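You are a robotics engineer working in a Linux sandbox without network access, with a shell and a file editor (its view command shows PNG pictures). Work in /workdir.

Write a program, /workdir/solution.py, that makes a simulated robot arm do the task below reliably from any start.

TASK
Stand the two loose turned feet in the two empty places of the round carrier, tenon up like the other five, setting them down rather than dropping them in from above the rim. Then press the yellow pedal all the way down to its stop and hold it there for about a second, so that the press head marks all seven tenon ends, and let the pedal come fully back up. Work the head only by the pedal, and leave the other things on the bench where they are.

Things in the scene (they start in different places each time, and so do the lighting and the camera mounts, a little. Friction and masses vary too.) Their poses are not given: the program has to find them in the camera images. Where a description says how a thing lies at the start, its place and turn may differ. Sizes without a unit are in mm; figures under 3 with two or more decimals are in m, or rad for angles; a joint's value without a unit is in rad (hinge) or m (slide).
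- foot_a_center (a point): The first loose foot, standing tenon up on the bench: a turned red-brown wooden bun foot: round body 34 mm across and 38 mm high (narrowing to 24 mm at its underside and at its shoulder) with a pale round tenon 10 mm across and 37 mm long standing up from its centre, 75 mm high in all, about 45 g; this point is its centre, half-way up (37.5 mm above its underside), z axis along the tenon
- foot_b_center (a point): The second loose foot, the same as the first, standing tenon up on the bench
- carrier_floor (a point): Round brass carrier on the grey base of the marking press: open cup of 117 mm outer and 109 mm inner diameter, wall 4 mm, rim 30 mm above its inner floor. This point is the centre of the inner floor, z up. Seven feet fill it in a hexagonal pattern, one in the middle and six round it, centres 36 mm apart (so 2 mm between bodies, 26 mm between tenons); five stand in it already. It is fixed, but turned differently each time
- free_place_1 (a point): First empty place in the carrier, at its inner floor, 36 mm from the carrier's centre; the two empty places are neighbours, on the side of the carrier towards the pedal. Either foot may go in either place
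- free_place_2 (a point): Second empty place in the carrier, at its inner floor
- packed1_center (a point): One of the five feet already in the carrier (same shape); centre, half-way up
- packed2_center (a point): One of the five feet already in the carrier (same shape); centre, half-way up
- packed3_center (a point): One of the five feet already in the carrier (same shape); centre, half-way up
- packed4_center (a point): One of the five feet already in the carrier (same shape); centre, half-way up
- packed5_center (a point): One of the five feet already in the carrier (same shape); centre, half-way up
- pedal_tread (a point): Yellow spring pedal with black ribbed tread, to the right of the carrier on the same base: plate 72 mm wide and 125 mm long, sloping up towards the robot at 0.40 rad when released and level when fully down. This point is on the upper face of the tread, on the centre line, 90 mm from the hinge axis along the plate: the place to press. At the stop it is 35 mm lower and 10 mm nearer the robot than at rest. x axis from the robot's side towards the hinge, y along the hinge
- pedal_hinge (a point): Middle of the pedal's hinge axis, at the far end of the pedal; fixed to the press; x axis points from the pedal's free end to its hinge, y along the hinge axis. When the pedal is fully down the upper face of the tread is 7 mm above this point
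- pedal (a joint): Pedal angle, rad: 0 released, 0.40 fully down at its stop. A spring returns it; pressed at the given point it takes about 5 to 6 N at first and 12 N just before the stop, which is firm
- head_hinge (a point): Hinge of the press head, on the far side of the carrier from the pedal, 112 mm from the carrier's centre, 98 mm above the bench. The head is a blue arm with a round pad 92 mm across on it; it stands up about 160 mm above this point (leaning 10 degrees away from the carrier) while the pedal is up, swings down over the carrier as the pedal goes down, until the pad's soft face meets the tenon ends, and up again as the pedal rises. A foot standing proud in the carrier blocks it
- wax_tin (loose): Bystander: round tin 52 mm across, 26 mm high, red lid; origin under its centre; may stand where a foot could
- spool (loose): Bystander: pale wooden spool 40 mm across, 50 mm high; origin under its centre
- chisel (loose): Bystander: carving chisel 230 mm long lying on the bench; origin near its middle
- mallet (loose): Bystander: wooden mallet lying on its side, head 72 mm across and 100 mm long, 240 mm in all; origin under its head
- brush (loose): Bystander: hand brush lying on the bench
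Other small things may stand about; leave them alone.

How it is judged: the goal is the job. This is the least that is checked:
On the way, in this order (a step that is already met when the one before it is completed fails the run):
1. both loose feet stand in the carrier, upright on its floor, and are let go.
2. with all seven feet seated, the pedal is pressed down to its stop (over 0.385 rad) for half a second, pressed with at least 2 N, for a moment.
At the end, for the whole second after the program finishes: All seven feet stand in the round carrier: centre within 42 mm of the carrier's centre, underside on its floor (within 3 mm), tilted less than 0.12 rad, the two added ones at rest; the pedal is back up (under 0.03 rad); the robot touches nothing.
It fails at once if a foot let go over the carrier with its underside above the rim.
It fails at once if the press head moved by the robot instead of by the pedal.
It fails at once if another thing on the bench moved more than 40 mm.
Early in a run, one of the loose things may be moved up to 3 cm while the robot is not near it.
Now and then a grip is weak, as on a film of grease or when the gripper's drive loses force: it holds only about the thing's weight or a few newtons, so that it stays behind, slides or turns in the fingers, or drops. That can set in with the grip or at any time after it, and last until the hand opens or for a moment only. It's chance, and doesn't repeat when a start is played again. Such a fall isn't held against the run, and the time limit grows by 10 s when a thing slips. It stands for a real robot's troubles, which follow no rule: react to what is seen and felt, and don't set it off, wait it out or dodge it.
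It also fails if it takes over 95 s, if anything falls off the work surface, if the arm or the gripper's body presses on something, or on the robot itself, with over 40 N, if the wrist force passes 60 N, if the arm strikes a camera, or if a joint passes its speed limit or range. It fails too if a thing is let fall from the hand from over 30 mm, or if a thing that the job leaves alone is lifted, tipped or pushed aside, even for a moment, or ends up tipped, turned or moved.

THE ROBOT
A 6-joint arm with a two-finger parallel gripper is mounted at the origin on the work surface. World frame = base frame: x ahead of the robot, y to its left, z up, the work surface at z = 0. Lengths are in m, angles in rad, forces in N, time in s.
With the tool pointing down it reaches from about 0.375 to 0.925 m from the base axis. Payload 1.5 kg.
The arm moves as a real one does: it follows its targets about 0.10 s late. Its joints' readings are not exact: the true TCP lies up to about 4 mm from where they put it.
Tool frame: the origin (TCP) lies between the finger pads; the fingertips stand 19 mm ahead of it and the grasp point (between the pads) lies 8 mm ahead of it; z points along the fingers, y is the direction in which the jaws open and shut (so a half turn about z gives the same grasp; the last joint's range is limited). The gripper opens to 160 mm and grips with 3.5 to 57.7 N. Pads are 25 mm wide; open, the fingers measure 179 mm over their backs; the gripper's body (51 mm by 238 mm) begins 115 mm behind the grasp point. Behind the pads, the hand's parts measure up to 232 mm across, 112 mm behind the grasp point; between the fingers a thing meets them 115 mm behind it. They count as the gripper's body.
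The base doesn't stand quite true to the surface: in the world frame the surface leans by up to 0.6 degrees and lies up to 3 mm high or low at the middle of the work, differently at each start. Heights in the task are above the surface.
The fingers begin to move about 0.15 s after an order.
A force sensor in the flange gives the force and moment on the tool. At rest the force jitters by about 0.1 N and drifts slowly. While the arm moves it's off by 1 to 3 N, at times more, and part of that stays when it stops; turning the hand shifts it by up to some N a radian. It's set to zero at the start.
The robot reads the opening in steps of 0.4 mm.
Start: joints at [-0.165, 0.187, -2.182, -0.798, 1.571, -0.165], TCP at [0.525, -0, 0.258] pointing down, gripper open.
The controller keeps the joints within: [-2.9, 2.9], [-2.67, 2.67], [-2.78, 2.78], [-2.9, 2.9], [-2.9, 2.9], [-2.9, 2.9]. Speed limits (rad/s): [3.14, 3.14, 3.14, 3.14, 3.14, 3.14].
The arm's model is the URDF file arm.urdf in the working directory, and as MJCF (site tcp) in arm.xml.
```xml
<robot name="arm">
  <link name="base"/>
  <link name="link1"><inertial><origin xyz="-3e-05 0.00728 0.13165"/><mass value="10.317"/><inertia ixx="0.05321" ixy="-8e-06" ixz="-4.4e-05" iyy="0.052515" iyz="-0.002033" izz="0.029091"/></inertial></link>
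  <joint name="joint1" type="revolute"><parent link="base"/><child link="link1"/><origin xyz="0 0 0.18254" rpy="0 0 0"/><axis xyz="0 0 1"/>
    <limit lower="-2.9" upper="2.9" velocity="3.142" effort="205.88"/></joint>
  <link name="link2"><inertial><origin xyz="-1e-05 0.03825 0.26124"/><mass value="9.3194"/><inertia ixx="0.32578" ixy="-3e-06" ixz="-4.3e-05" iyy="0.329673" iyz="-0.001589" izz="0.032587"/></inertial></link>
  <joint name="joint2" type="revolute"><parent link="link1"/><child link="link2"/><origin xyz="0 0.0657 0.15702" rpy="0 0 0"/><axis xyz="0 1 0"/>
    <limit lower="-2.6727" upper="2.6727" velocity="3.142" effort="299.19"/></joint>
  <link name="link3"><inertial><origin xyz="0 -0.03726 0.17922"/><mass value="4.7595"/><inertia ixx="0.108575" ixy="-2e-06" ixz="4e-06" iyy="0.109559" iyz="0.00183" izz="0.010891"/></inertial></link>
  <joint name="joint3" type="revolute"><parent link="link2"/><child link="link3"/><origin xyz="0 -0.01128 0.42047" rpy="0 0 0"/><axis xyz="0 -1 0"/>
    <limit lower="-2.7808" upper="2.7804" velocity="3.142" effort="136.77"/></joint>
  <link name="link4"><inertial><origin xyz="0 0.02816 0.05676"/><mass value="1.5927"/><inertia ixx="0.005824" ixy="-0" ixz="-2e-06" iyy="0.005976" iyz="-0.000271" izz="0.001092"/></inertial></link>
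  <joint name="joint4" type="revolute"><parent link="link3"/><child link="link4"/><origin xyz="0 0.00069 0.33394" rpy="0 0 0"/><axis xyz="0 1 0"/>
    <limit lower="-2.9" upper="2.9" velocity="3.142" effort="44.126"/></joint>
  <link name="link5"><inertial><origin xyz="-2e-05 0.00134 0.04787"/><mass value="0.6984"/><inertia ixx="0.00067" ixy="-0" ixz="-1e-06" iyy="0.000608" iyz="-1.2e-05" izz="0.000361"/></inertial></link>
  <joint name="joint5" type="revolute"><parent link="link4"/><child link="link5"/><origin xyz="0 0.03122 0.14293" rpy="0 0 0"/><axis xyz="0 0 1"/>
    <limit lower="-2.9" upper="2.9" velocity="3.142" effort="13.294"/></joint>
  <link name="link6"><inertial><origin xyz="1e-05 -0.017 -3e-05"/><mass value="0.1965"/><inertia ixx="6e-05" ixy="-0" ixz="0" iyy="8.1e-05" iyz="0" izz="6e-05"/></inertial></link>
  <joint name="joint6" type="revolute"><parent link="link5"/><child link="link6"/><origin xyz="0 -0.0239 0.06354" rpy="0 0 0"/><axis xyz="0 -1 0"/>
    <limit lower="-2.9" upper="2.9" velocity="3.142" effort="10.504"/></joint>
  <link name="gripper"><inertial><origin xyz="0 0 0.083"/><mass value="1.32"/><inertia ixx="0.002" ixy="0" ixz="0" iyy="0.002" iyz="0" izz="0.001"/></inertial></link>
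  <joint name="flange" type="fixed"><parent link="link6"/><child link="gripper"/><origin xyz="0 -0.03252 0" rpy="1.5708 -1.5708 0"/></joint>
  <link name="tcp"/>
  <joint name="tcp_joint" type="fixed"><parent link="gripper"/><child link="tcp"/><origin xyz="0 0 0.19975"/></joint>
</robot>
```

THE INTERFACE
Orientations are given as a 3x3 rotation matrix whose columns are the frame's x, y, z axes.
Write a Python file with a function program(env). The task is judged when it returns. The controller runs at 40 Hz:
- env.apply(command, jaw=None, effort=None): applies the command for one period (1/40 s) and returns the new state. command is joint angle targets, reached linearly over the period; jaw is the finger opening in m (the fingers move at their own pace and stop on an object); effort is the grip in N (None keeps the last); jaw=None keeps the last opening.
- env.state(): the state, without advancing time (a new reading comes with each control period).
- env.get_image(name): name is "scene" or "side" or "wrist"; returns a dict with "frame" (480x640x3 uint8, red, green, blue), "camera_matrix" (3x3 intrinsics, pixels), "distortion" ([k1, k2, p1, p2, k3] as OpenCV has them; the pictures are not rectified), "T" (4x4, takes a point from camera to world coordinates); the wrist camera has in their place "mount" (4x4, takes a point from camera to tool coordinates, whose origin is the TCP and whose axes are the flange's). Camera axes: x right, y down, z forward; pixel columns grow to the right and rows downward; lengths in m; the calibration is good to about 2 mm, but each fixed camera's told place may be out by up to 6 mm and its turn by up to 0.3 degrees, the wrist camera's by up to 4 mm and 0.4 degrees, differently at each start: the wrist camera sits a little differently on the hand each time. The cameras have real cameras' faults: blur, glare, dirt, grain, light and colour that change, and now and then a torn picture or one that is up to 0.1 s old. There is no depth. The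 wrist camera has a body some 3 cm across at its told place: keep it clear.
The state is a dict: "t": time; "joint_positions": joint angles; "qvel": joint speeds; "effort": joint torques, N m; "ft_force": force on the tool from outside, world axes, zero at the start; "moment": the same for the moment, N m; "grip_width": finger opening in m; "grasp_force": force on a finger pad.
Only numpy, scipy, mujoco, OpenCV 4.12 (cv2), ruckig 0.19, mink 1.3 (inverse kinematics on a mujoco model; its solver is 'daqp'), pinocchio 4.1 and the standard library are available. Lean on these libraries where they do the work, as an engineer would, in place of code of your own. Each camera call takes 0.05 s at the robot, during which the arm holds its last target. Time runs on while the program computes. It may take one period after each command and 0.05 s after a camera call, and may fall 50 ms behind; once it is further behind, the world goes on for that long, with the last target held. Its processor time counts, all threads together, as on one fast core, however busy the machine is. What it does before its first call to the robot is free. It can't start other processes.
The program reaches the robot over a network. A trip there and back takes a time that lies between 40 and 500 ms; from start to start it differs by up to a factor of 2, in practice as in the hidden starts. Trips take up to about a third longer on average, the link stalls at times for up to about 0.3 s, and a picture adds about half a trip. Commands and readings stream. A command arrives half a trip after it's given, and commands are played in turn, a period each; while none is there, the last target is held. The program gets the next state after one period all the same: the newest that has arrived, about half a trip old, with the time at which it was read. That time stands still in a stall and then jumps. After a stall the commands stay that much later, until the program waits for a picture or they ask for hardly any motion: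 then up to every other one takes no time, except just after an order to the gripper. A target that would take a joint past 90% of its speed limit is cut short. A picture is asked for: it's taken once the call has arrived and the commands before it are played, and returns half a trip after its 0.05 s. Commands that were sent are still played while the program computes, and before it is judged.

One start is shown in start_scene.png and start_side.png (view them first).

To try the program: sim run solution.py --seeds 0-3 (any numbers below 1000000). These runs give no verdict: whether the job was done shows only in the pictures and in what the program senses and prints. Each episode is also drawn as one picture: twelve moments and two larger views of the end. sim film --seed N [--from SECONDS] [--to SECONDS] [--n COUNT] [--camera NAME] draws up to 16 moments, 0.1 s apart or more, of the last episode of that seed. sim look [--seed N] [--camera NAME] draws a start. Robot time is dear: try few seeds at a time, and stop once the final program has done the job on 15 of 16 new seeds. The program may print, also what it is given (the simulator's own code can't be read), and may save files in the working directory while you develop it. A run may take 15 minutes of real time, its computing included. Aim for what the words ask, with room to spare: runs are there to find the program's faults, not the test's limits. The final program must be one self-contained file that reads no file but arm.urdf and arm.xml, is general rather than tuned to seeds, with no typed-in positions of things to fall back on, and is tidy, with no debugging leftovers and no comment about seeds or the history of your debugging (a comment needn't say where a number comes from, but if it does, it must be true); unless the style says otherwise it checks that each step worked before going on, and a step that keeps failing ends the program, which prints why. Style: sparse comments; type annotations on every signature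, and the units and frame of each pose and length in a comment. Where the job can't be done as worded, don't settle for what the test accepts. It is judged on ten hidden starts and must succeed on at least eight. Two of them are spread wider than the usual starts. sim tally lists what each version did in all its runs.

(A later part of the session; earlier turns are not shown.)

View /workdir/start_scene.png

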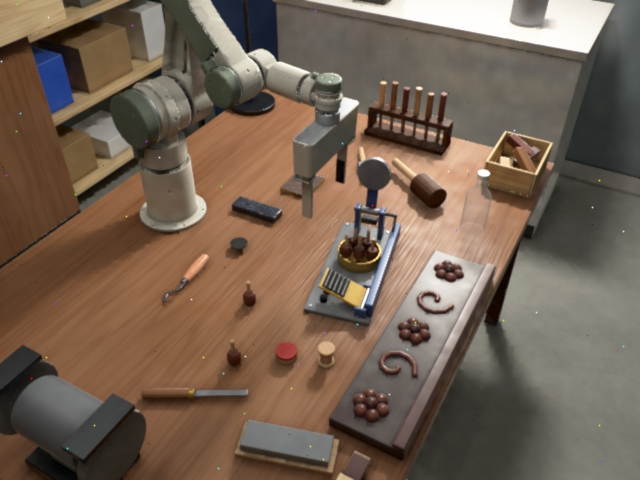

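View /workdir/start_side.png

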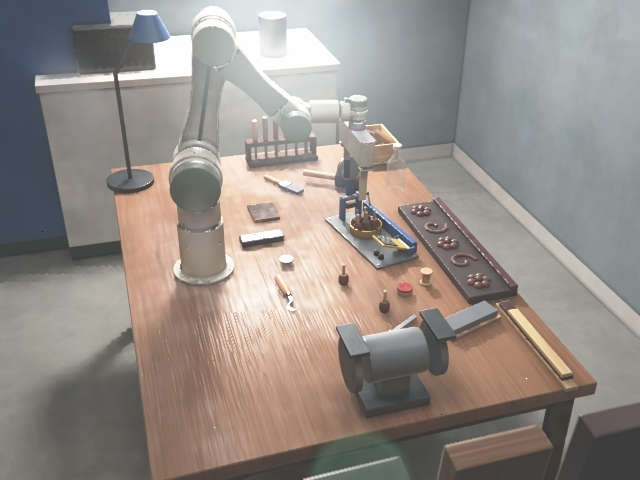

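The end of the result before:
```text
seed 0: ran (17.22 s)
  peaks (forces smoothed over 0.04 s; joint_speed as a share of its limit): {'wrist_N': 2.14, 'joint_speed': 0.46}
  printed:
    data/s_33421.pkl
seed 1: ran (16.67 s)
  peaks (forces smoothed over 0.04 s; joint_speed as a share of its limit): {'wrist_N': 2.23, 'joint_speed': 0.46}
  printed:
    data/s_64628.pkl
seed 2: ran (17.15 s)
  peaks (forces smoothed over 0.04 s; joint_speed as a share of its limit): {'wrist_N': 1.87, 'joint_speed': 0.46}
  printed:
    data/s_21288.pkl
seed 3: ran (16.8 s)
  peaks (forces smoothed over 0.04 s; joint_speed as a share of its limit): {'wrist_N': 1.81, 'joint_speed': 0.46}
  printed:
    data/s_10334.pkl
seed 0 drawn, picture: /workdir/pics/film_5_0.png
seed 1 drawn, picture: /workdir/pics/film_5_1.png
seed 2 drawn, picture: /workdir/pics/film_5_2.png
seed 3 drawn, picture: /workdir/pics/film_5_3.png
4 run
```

```bash
cd /workdir; cat > v0.py <<'E'
import pickle,numpy as np,cv2
np.set_printoptions(precision=4,suppress=True,linewidth=200)
for k,n in enumerate([33421,64628,21288,10334]):
    sh,log=pickle.load(open(f'data/s_{n}.pkl','rb'))
    w=[s for s in sh if s['name']=='wrist']
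    print(w[0]['mount'][:3], w[0]['camera_matrix'].ravel(), w[0]['distortion'])
    for s in w: print(s['state']['t'],(s['tool']-s['cmd'])[:3,3]*1000,s['state']['qvel'],s['state']['ft_force'])
    ims=[s['frame'][...,::-1] for s in w[1:]]+[sh[5]['frame'][...,::-1]]
    cv2.imwrite(f'pics/m{k}.png',np.vstack([np.hstack(ims[i:i+3]) for i in (0,3,6)]))
    if k==0:
        for q,s in log[20:75]: print(s['t'],(s['joint_positions']-q)*1000,s['ft_force'])
E
python3 v0.py
```

View /workdir/pics/m0.png

View /workdir/pics/m1.png

View /workdir/pics/m2.png

View /workdir/pics/m3.png

```text
[[ 0.001  -0.9753 -0.2211  0.0695]
 [ 1.      0.001  -0.0002 -0.0104]
 [ 0.0005 -0.2211  0.9753 -0.1789]] [390.76   0.   317.52   0.   390.24 240.43   0.     0.     1.  ] [-0.0522  0.0589  0.0002  0.0008 -0.0194]
0.5833 [-0.1303  0.03   -0.1456] [ 0.0014  0.0021  0.0012 -0.0027 -0.001   0.0031] [-0.7187 -0.2336 -0.8232]
2.2417 [-0.1734 -0.0372 -0.1137] [-0.0012 -0.0006 -0.0012 -0.0019  0.001   0.0014] [-0.1062  0.4002 -1.0038]
4.3667 [-0.0007  0.149   0.1398] [-0.0029  0.001   0.0027  0.001  -0.0017 -0.0021] [-0.5233  0.8453 -0.8101]
6.275 [ 0.3213 -0.1022  0.5865] [ 0.0006 -0.0006 -0.002   0.0027  0.0003  0.0027] [-0.1528  0.3276 -0.6673]
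8.275 [-0.1077 -0.1563 -0.0307] [0.0001 0.0042 0.0022 0.0016 0.0004 0.0035] [ 0.0212  0.4319 -0.5053]
9.5917 [-0.266  -0.0761 -0.4027] [-0.0031  0.0015 -0.0001  0.0015  0.0009  0.0038] [-0.4686 -0.013  -0.372 ]
11.8083 [-0.043  -0.0324  0.0064] [-0.0033  0.0021  0.0012  0.0017  0.0021 -0.0004] [  6.4413 -10.4258  -0.6758]
15.15 [ 0.0148 -0.0345 -0.0268] [-0.0004 -0.0003 -0.0002 -0.0022  0.003   0.0003] [-11.6142  -6.7906  -0.825 ]
15.875 [ 0.0001 -0.0284 -0.0004] [ 0.0006  0.0013  0.0017 -0.0031  0.0022 -0.0014] [-11.1316  -7.0069  -0.3674]
1.1 [-86.0725  37.1117 -61.1035 -79.5402  -0.9156 -82.9962] [-0.525  -1.3904 -1.8927]
1.125 [-86.3847  35.519  -62.2723 -80.2731  -0.5099 -83.597 ] [-0.6295 -0.6422 -1.4246]
1.1583 [-82.1846  31.8374 -60.428  -76.9943  -0.0285 -80.0793] [-0.2562 -0.9996 -0.9168]
1.175 [-82.4316  30.6228 -61.4604 -77.6607   0.2346 -80.6969] [-0.1765 -1.3467 -0.8804]
1.2 [-78.3661  27.6306 -59.4639 -74.3334   0.5013 -77.1523] [ 0.7609  0.6073 -1.2409]
1.225 [-73.0776  24.4738 -56.481  -69.7347   0.6783 -72.3735] [ 0.1824 -0.6513 -0.4578]
1.25 [-66.7     21.2448 -52.5682 -63.9964   0.8461 -66.5163] [-0.7575 -0.3857 -0.2264]
1.2667 [-62.6458  19.2511 -50.084  -60.3381   0.9678 -62.8182] [-0.584   0.2678 -0.489 ]
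1.3083 [-48.5952  13.74   -40.2334 -47.4751   1.1967 -49.6888] [-1.9412  1.0082 -0.6229]
1.325 [-43.604   11.8547 -36.6607 -42.9746   1.2667 -45.0754] [-1.2341  0.5211 -0.4898]
1.3583 [-32.9257   8.2004 -28.6242 -33.3596   1.3962 -35.1351] [-0.6287  2.0172 -0.9217]
1.3833 [-25.5614   5.8379 -22.9064 -26.7949   1.4837 -28.2844] [ 0.1234  2.2411 -0.4035]
1.4 [-21.0129   4.4555 -19.3091 -22.7693   1.5557 -24.0614] [-0.2238  2.6596 -0.6724]
1.425 [-14.9753   2.7116 -14.4014 -17.4139   1.6303 -18.414 ] [-0.152   1.5159 -0.6513]
1.4583 [ -8.5896   1.0324  -9.0321 -11.657    1.6353 -12.2895] [ 0.027   0.8779 -0.3316]
1.475 [-6.1142  0.4499 -6.898  -9.3329  1.6052 -9.8295] [-0.4236  1.2186  0.276 ]
1.5083 [-2.4847 -0.2703 -3.7541 -5.6704  1.406  -5.9952] [ 0.3686  1.4452 -0.0782]
1.5333 [-0.7876 -0.4753 -2.298  -3.6631  1.0787 -3.967 ] [-0.7045  1.0424  0.2425]
1.55 [-0.0718 -0.4985 -1.7004 -2.6296  0.8819 -2.9543] [-0.3278  0.6388  0.0018]
1.5833 [ 0.5612 -0.3269 -1.1745 -1.1212  0.5302 -1.5719] [-0.1195  0.785  -0.0862]
1.6083 [ 0.5489 -0.1959 -1.21   -0.356   0.3075 -0.9475] [-0.1959  0.7266 -0.4551]
1.625 [ 0.4208 -0.1627 -1.3504  0.0345  0.0963 -0.6549] [-0.2547  0.2015 -0.214 ]
1.6417 [ 0.3188 -0.1522 -1.4538  0.3514 -0.175  -0.4424] [ 0.1866 -0.5314 -0.4983]
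1.6833 [ 0.398  -0.1617 -1.3776  0.5701 -0.1194 -0.1463] [-0.2482  0.5133 -1.0148]
1.7083 [ 0.5147 -0.2216 -1.2337  0.4282  0.0118 -0.0673] [ 0.1512  0.4626 -0.4808]
1.725 [ 0.515  -0.2899 -1.1659  0.3817 -0.0179 -0.0267] [-0.1111  0.6192 -0.7659]
1.75 [ 0.4377 -0.3387 -1.1417  0.3593 -0.137   0.0183] [ 0.5449  0.3258 -0.944 ]
1.775 [ 0.377  -0.2755 -1.1455  0.4347 -0.2012  0.0395] [ 0.0466  0.5668 -0.5568]
1.7917 [ 0.3825 -0.2033 -1.145   0.4856 -0.1316  0.0483] [-0.0131  0.4971 -1.0607]
1.825 [ 0.379  -0.1485 -1.161   0.5579 -0.0658  0.0494] [ 0.1288  0.2166 -0.801 ]
1.85 [ 0.3262 -0.2084 -1.1096  0.5389 -0.1153  0.0533] [ 0.333   0.6447 -1.1561]
1.8833 [ 0.2413 -0.2655 -0.8954  0.4407 -0.134   0.0528] [ 0.317   0.1357 -0.8682]
1.9083 [ 0.1991 -0.2559 -0.7112  0.406  -0.1154  0.0503] [ 0.2468  0.0555 -0.9244]
1.925 [ 0.179  -0.2424 -0.6229  0.4173 -0.1129  0.0532] [ 0.7529  0.3969 -1.0512]
1.9583 [ 0.1221 -0.2293 -0.5192  0.4693 -0.1238  0.0526] [ 0.2187  0.1146 -1.0205]
1.9833 [ 0.0893 -0.2213 -0.4582  0.4806 -0.1256  0.0539] [ 0.3262  0.0725 -1.1439]
2.0083 [ 0.0666 -0.2263 -0.3932  0.4703 -0.1146  0.0521] [ 0.2907  0.4137 -0.85  ]
2.025 [ 0.0548 -0.228  -0.358   0.4641 -0.1148  0.0549] [ 0.0241  0.7092 -1.1098]
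2.275 [ 0.0089 -0.0352 -0.1068  0.4737 -0.1166  0.0856] [-0.1508  0.8949 -1.2446]
2.3 [ 0.2247  0.0351 -0.0266  0.4835 -0.1125  0.2853] [-0.1968  0.6426 -1.3091]
2.3167 [ 0.7766  0.1993  0.1644  0.5138 -0.1108  0.8509] [ 0.0801  0.5649 -1.3477]
2.3417 [ 1.8672  0.4976  0.5343  0.5754 -0.119   1.936 ] [ 0.1775  0.5906 -1.1916]
2.3667 [ 3.6694  0.9883  1.1217  0.6686 -0.1175  3.7381] [-0.378   0.7404 -1.4482]
2.4 [ 6.3559  1.7054  1.994   0.821  -0.118   6.4232] [-0.038   0.8455 -1.1844]
2.425 [10.1006  2.679   3.1803  1.0122 -0.114  10.1711] [-0.1838  0.6316 -1.2403]
2.45 [14.9973  3.9368  4.6925  1.2698 -0.0554 15.0993] [-0.2009  0.8929 -1.3375]
2.4667 [21.0421  5.4646  6.5236  1.5819  0.0089 21.2159] [ 0.0843  0.9578 -1.2213]
2.5 [27.8678  7.2105  8.6286  1.9387  0.114  27.8065] [-0.2873  0.8563 -1.0872]
2.525 [35.5646  9.1903 10.9986  2.3308  0.2252 35.0605] [-0.4249  0.9232 -1.0307]
2.5417 [44.4353 11.3401 13.5692  2.7489  0.3033 43.6345] [-0.8061  1.2499 -1.0581]
2.5583 [54.1993 13.58   16.2507  3.1527  0.3844 53.1701] [ 0.0593  1.5686 -0.5035]
2.5833 [63.99   15.6892 18.7363  3.3925  0.2657 62.8597] [ 0.5002  1.5624 -0.6141]
2.625 [71.7534 16.8703 20.0825  3.3246  0.5119 69.9172] [ 0.2935  1.471  -0.7064]
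2.6417 [83.1839 18.5025 21.9548  3.5298  0.6627 80.9626] [ 0.3421  2.3045 -0.7288]
2.6667 [92.89   19.3261 22.8172  3.6052  0.7607 90.2411] [-0.3074  2.7421 -0.6958]
[[ 0.001  -0.9753 -0.2211  0.0695]
 [ 1.      0.001  -0.0002 -0.0104]
 [ 0.0005 -0.2211  0.9753 -0.1789]] [390.76   0.   317.52   0.   390.24 240.43   0.     0.     1.  ] [-0.0522  0.0589  0.0002  0.0008 -0.0194]
0.45 [-0.1347  0.0277 -0.1504] [-0.0039 -0.0004  0.0029 -0.0023 -0.0006  0.0011] [-0.4628  0.3943  0.1741]
2.075 [-0.1687 -0.0349 -0.0664] [-0.0021 -0.0015  0.0026  0.0031  0.0021  0.0002] [-0.1343  0.036  -0.1692]
4.1333 [-0.015   0.1736  0.0792] [-0.0008  0.0017  0.0013  0.0007 -0.0005  0.0006] [-0.3579  0.9702 -0.8786]
5.9417 [ 0.3329 -0.1219  0.5999] [-0.0015  0.0003  0.0002 -0.003   0.0018  0.0017] [-0.7763  0.3378  0.0761]
7.8917 [-0.112  -0.2335 -0.0281] [-0.0003  0.001   0.0038  0.0032  0.0005 -0.0016] [-0.0495  0.0055  0.1967]
9.1833 [-0.2707 -0.0708 -0.4049] [ 0.0006  0.0002 -0.0015 -0.0017  0.0007  0.0015] [ 0.063  -0.0177  0.024 ]
11.3583 [-0.0297 -0.0402  0.0148] [-0.0026  0.0032  0.0015 -0.003  -0.0028  0.0001] [-8.3913  1.828  -0.0674]
14.6583 [ 0.0166 -0.044  -0.0318] [-0.0014  0.0013 -0.0022  0.0002  0.0019 -0.001 ] [ 1.0765  9.5943 -0.6466]
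15.3333 [ 0.001  -0.0248  0.0021] [-0.0038  0.0001 -0.0013  0.0019  0.0035 -0.0014] [ 1.0483  9.4384 -0.5492]
[[ 0.001  -0.9753 -0.2211  0.0695]
 [ 1.      0.001  -0.0002 -0.0104]
 [ 0.0005 -0.2211  0.9753 -0.1789]] [390.76   0.   317.52   0.   390.24 240.43   0.     0.     1.  ] [-0.0522  0.0589  0.0002  0.0008 -0.0194]
0.525 [-0.0186  0.0059  0.0503] [ 0.001   0.0004 -0.0003 -0.0004  0.0009 -0.0002] [-0.2769 -0.4088 -0.0959]
2.175 [-0.1642 -0.0364 -0.1429] [-0.0024 -0.0014  0.0006  0.0006  0.0033  0.0041] [-0.0393 -0.467  -0.3702]
4.2833 [-0.0065  0.1483  0.1384] [-0.0013 -0.0019  0.0002  0.0014  0.0023  0.0038] [ 0.3944 -0.0509  0.8356]
6.2 [ 0.3262 -0.1041  0.5893] [ 0.0023  0.0003 -0.0012 -0.0028  0.0007  0.0018] [ 0.4119  0.1026 -0.0356]
8.1833 [-0.1102 -0.2411 -0.0295] [-0.0031 -0.0014  0.0041 -0.0015 -0.0005  0.0001] [ 0.0136 -0.8912 -0.1885]
9.525 [-0.2742 -0.0646 -0.4132] [-0.0056 -0.0005  0.0006  0.0038  0.0029 -0.0001] [-0.6369 -1.066   0.0418]
11.7417 [-0.0635 -0.0176  0.0272] [-0.0016 -0.0023 -0.003  -0.0013 -0.0002  0.0014] [-3.7428 -1.5878  0.2424]
15.075 [ 0.0172 -0.0745 -0.0321] [-0.001  -0.004  -0.002  -0.0034 -0.0014  0.0015] [-0.8909  3.4597 -0.3117]
15.8 [ 0.0065 -0.0606  0.0011] [ 0.0005  0.0015 -0.0001 -0.0019 -0.003   0.005 ] [-0.7771  3.4722 -0.0344]
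[[ 0.001  -0.9753 -0.2211  0.0695]
 [ 1.      0.001  -0.0002 -0.0104]
 [ 0.0005 -0.2211  0.9753 -0.1789]] [390.76   0.   317.52   0.   390.24 240.43   0.     0.     1.  ] [-0.0522  0.0589  0.0002  0.0008 -0.0194]
0.4667 [-0.0148  0.0075  0.0557] [-0.0012 -0.0006 -0.0015 -0.0007 -0.0021  0.0028] [-0.0365  0.1646 -0.0555]
2.0917 [-0.1674 -0.0374 -0.1442] [-0.0009  0.0038  0.0003  0.0005 -0.0042  0.0002] [-0.0755 -1.0392 -0.8151]
4.175 [-0.0045  0.1659  0.1504] [ 0.     -0.0001  0.0017 -0.0012  0.0016  0.0003] [-0.3481  0.3539 -0.7053]
6.0 [ 0.347  -0.1011  0.5973] [-0.0007  0.0008 -0.0014  0.0003  0.001   0.0002] [-0.2469 -0.2683 -0.9922]
7.975 [-0.1096 -0.2809 -0.0297] [-0.0034  0.0026  0.001   0.0027 -0.0046 -0.0004] [ 0.0323 -0.1919 -1.1736]
9.2667 [-0.2692 -0.0764 -0.4054] [ 0.001  -0.0016 -0.0008  0.0005 -0.0023 -0.0006] [-0.4495 -0.1572 -0.7296]
11.4417 [-0.0418 -0.0421  0.0093] [ 0.0012 -0.0016 -0.0007 -0.0012  0.0015  0.0007] [-0.3266 -2.8567 -1.282 ]
14.7667 [ 0.0182 -0.038  -0.032 ] [-0.0024  0.0034 -0.0014  0.0006  0.0002  0.0013] [-3.3499 -0.2419 -1.3186]
15.4583 [ 0.0003 -0.021  -0.0002] [-0.003  -0.0028  0.0008  0.0022 -0.0006 -0.0017] [-3.1672  0.1372 -1.227 ]
```

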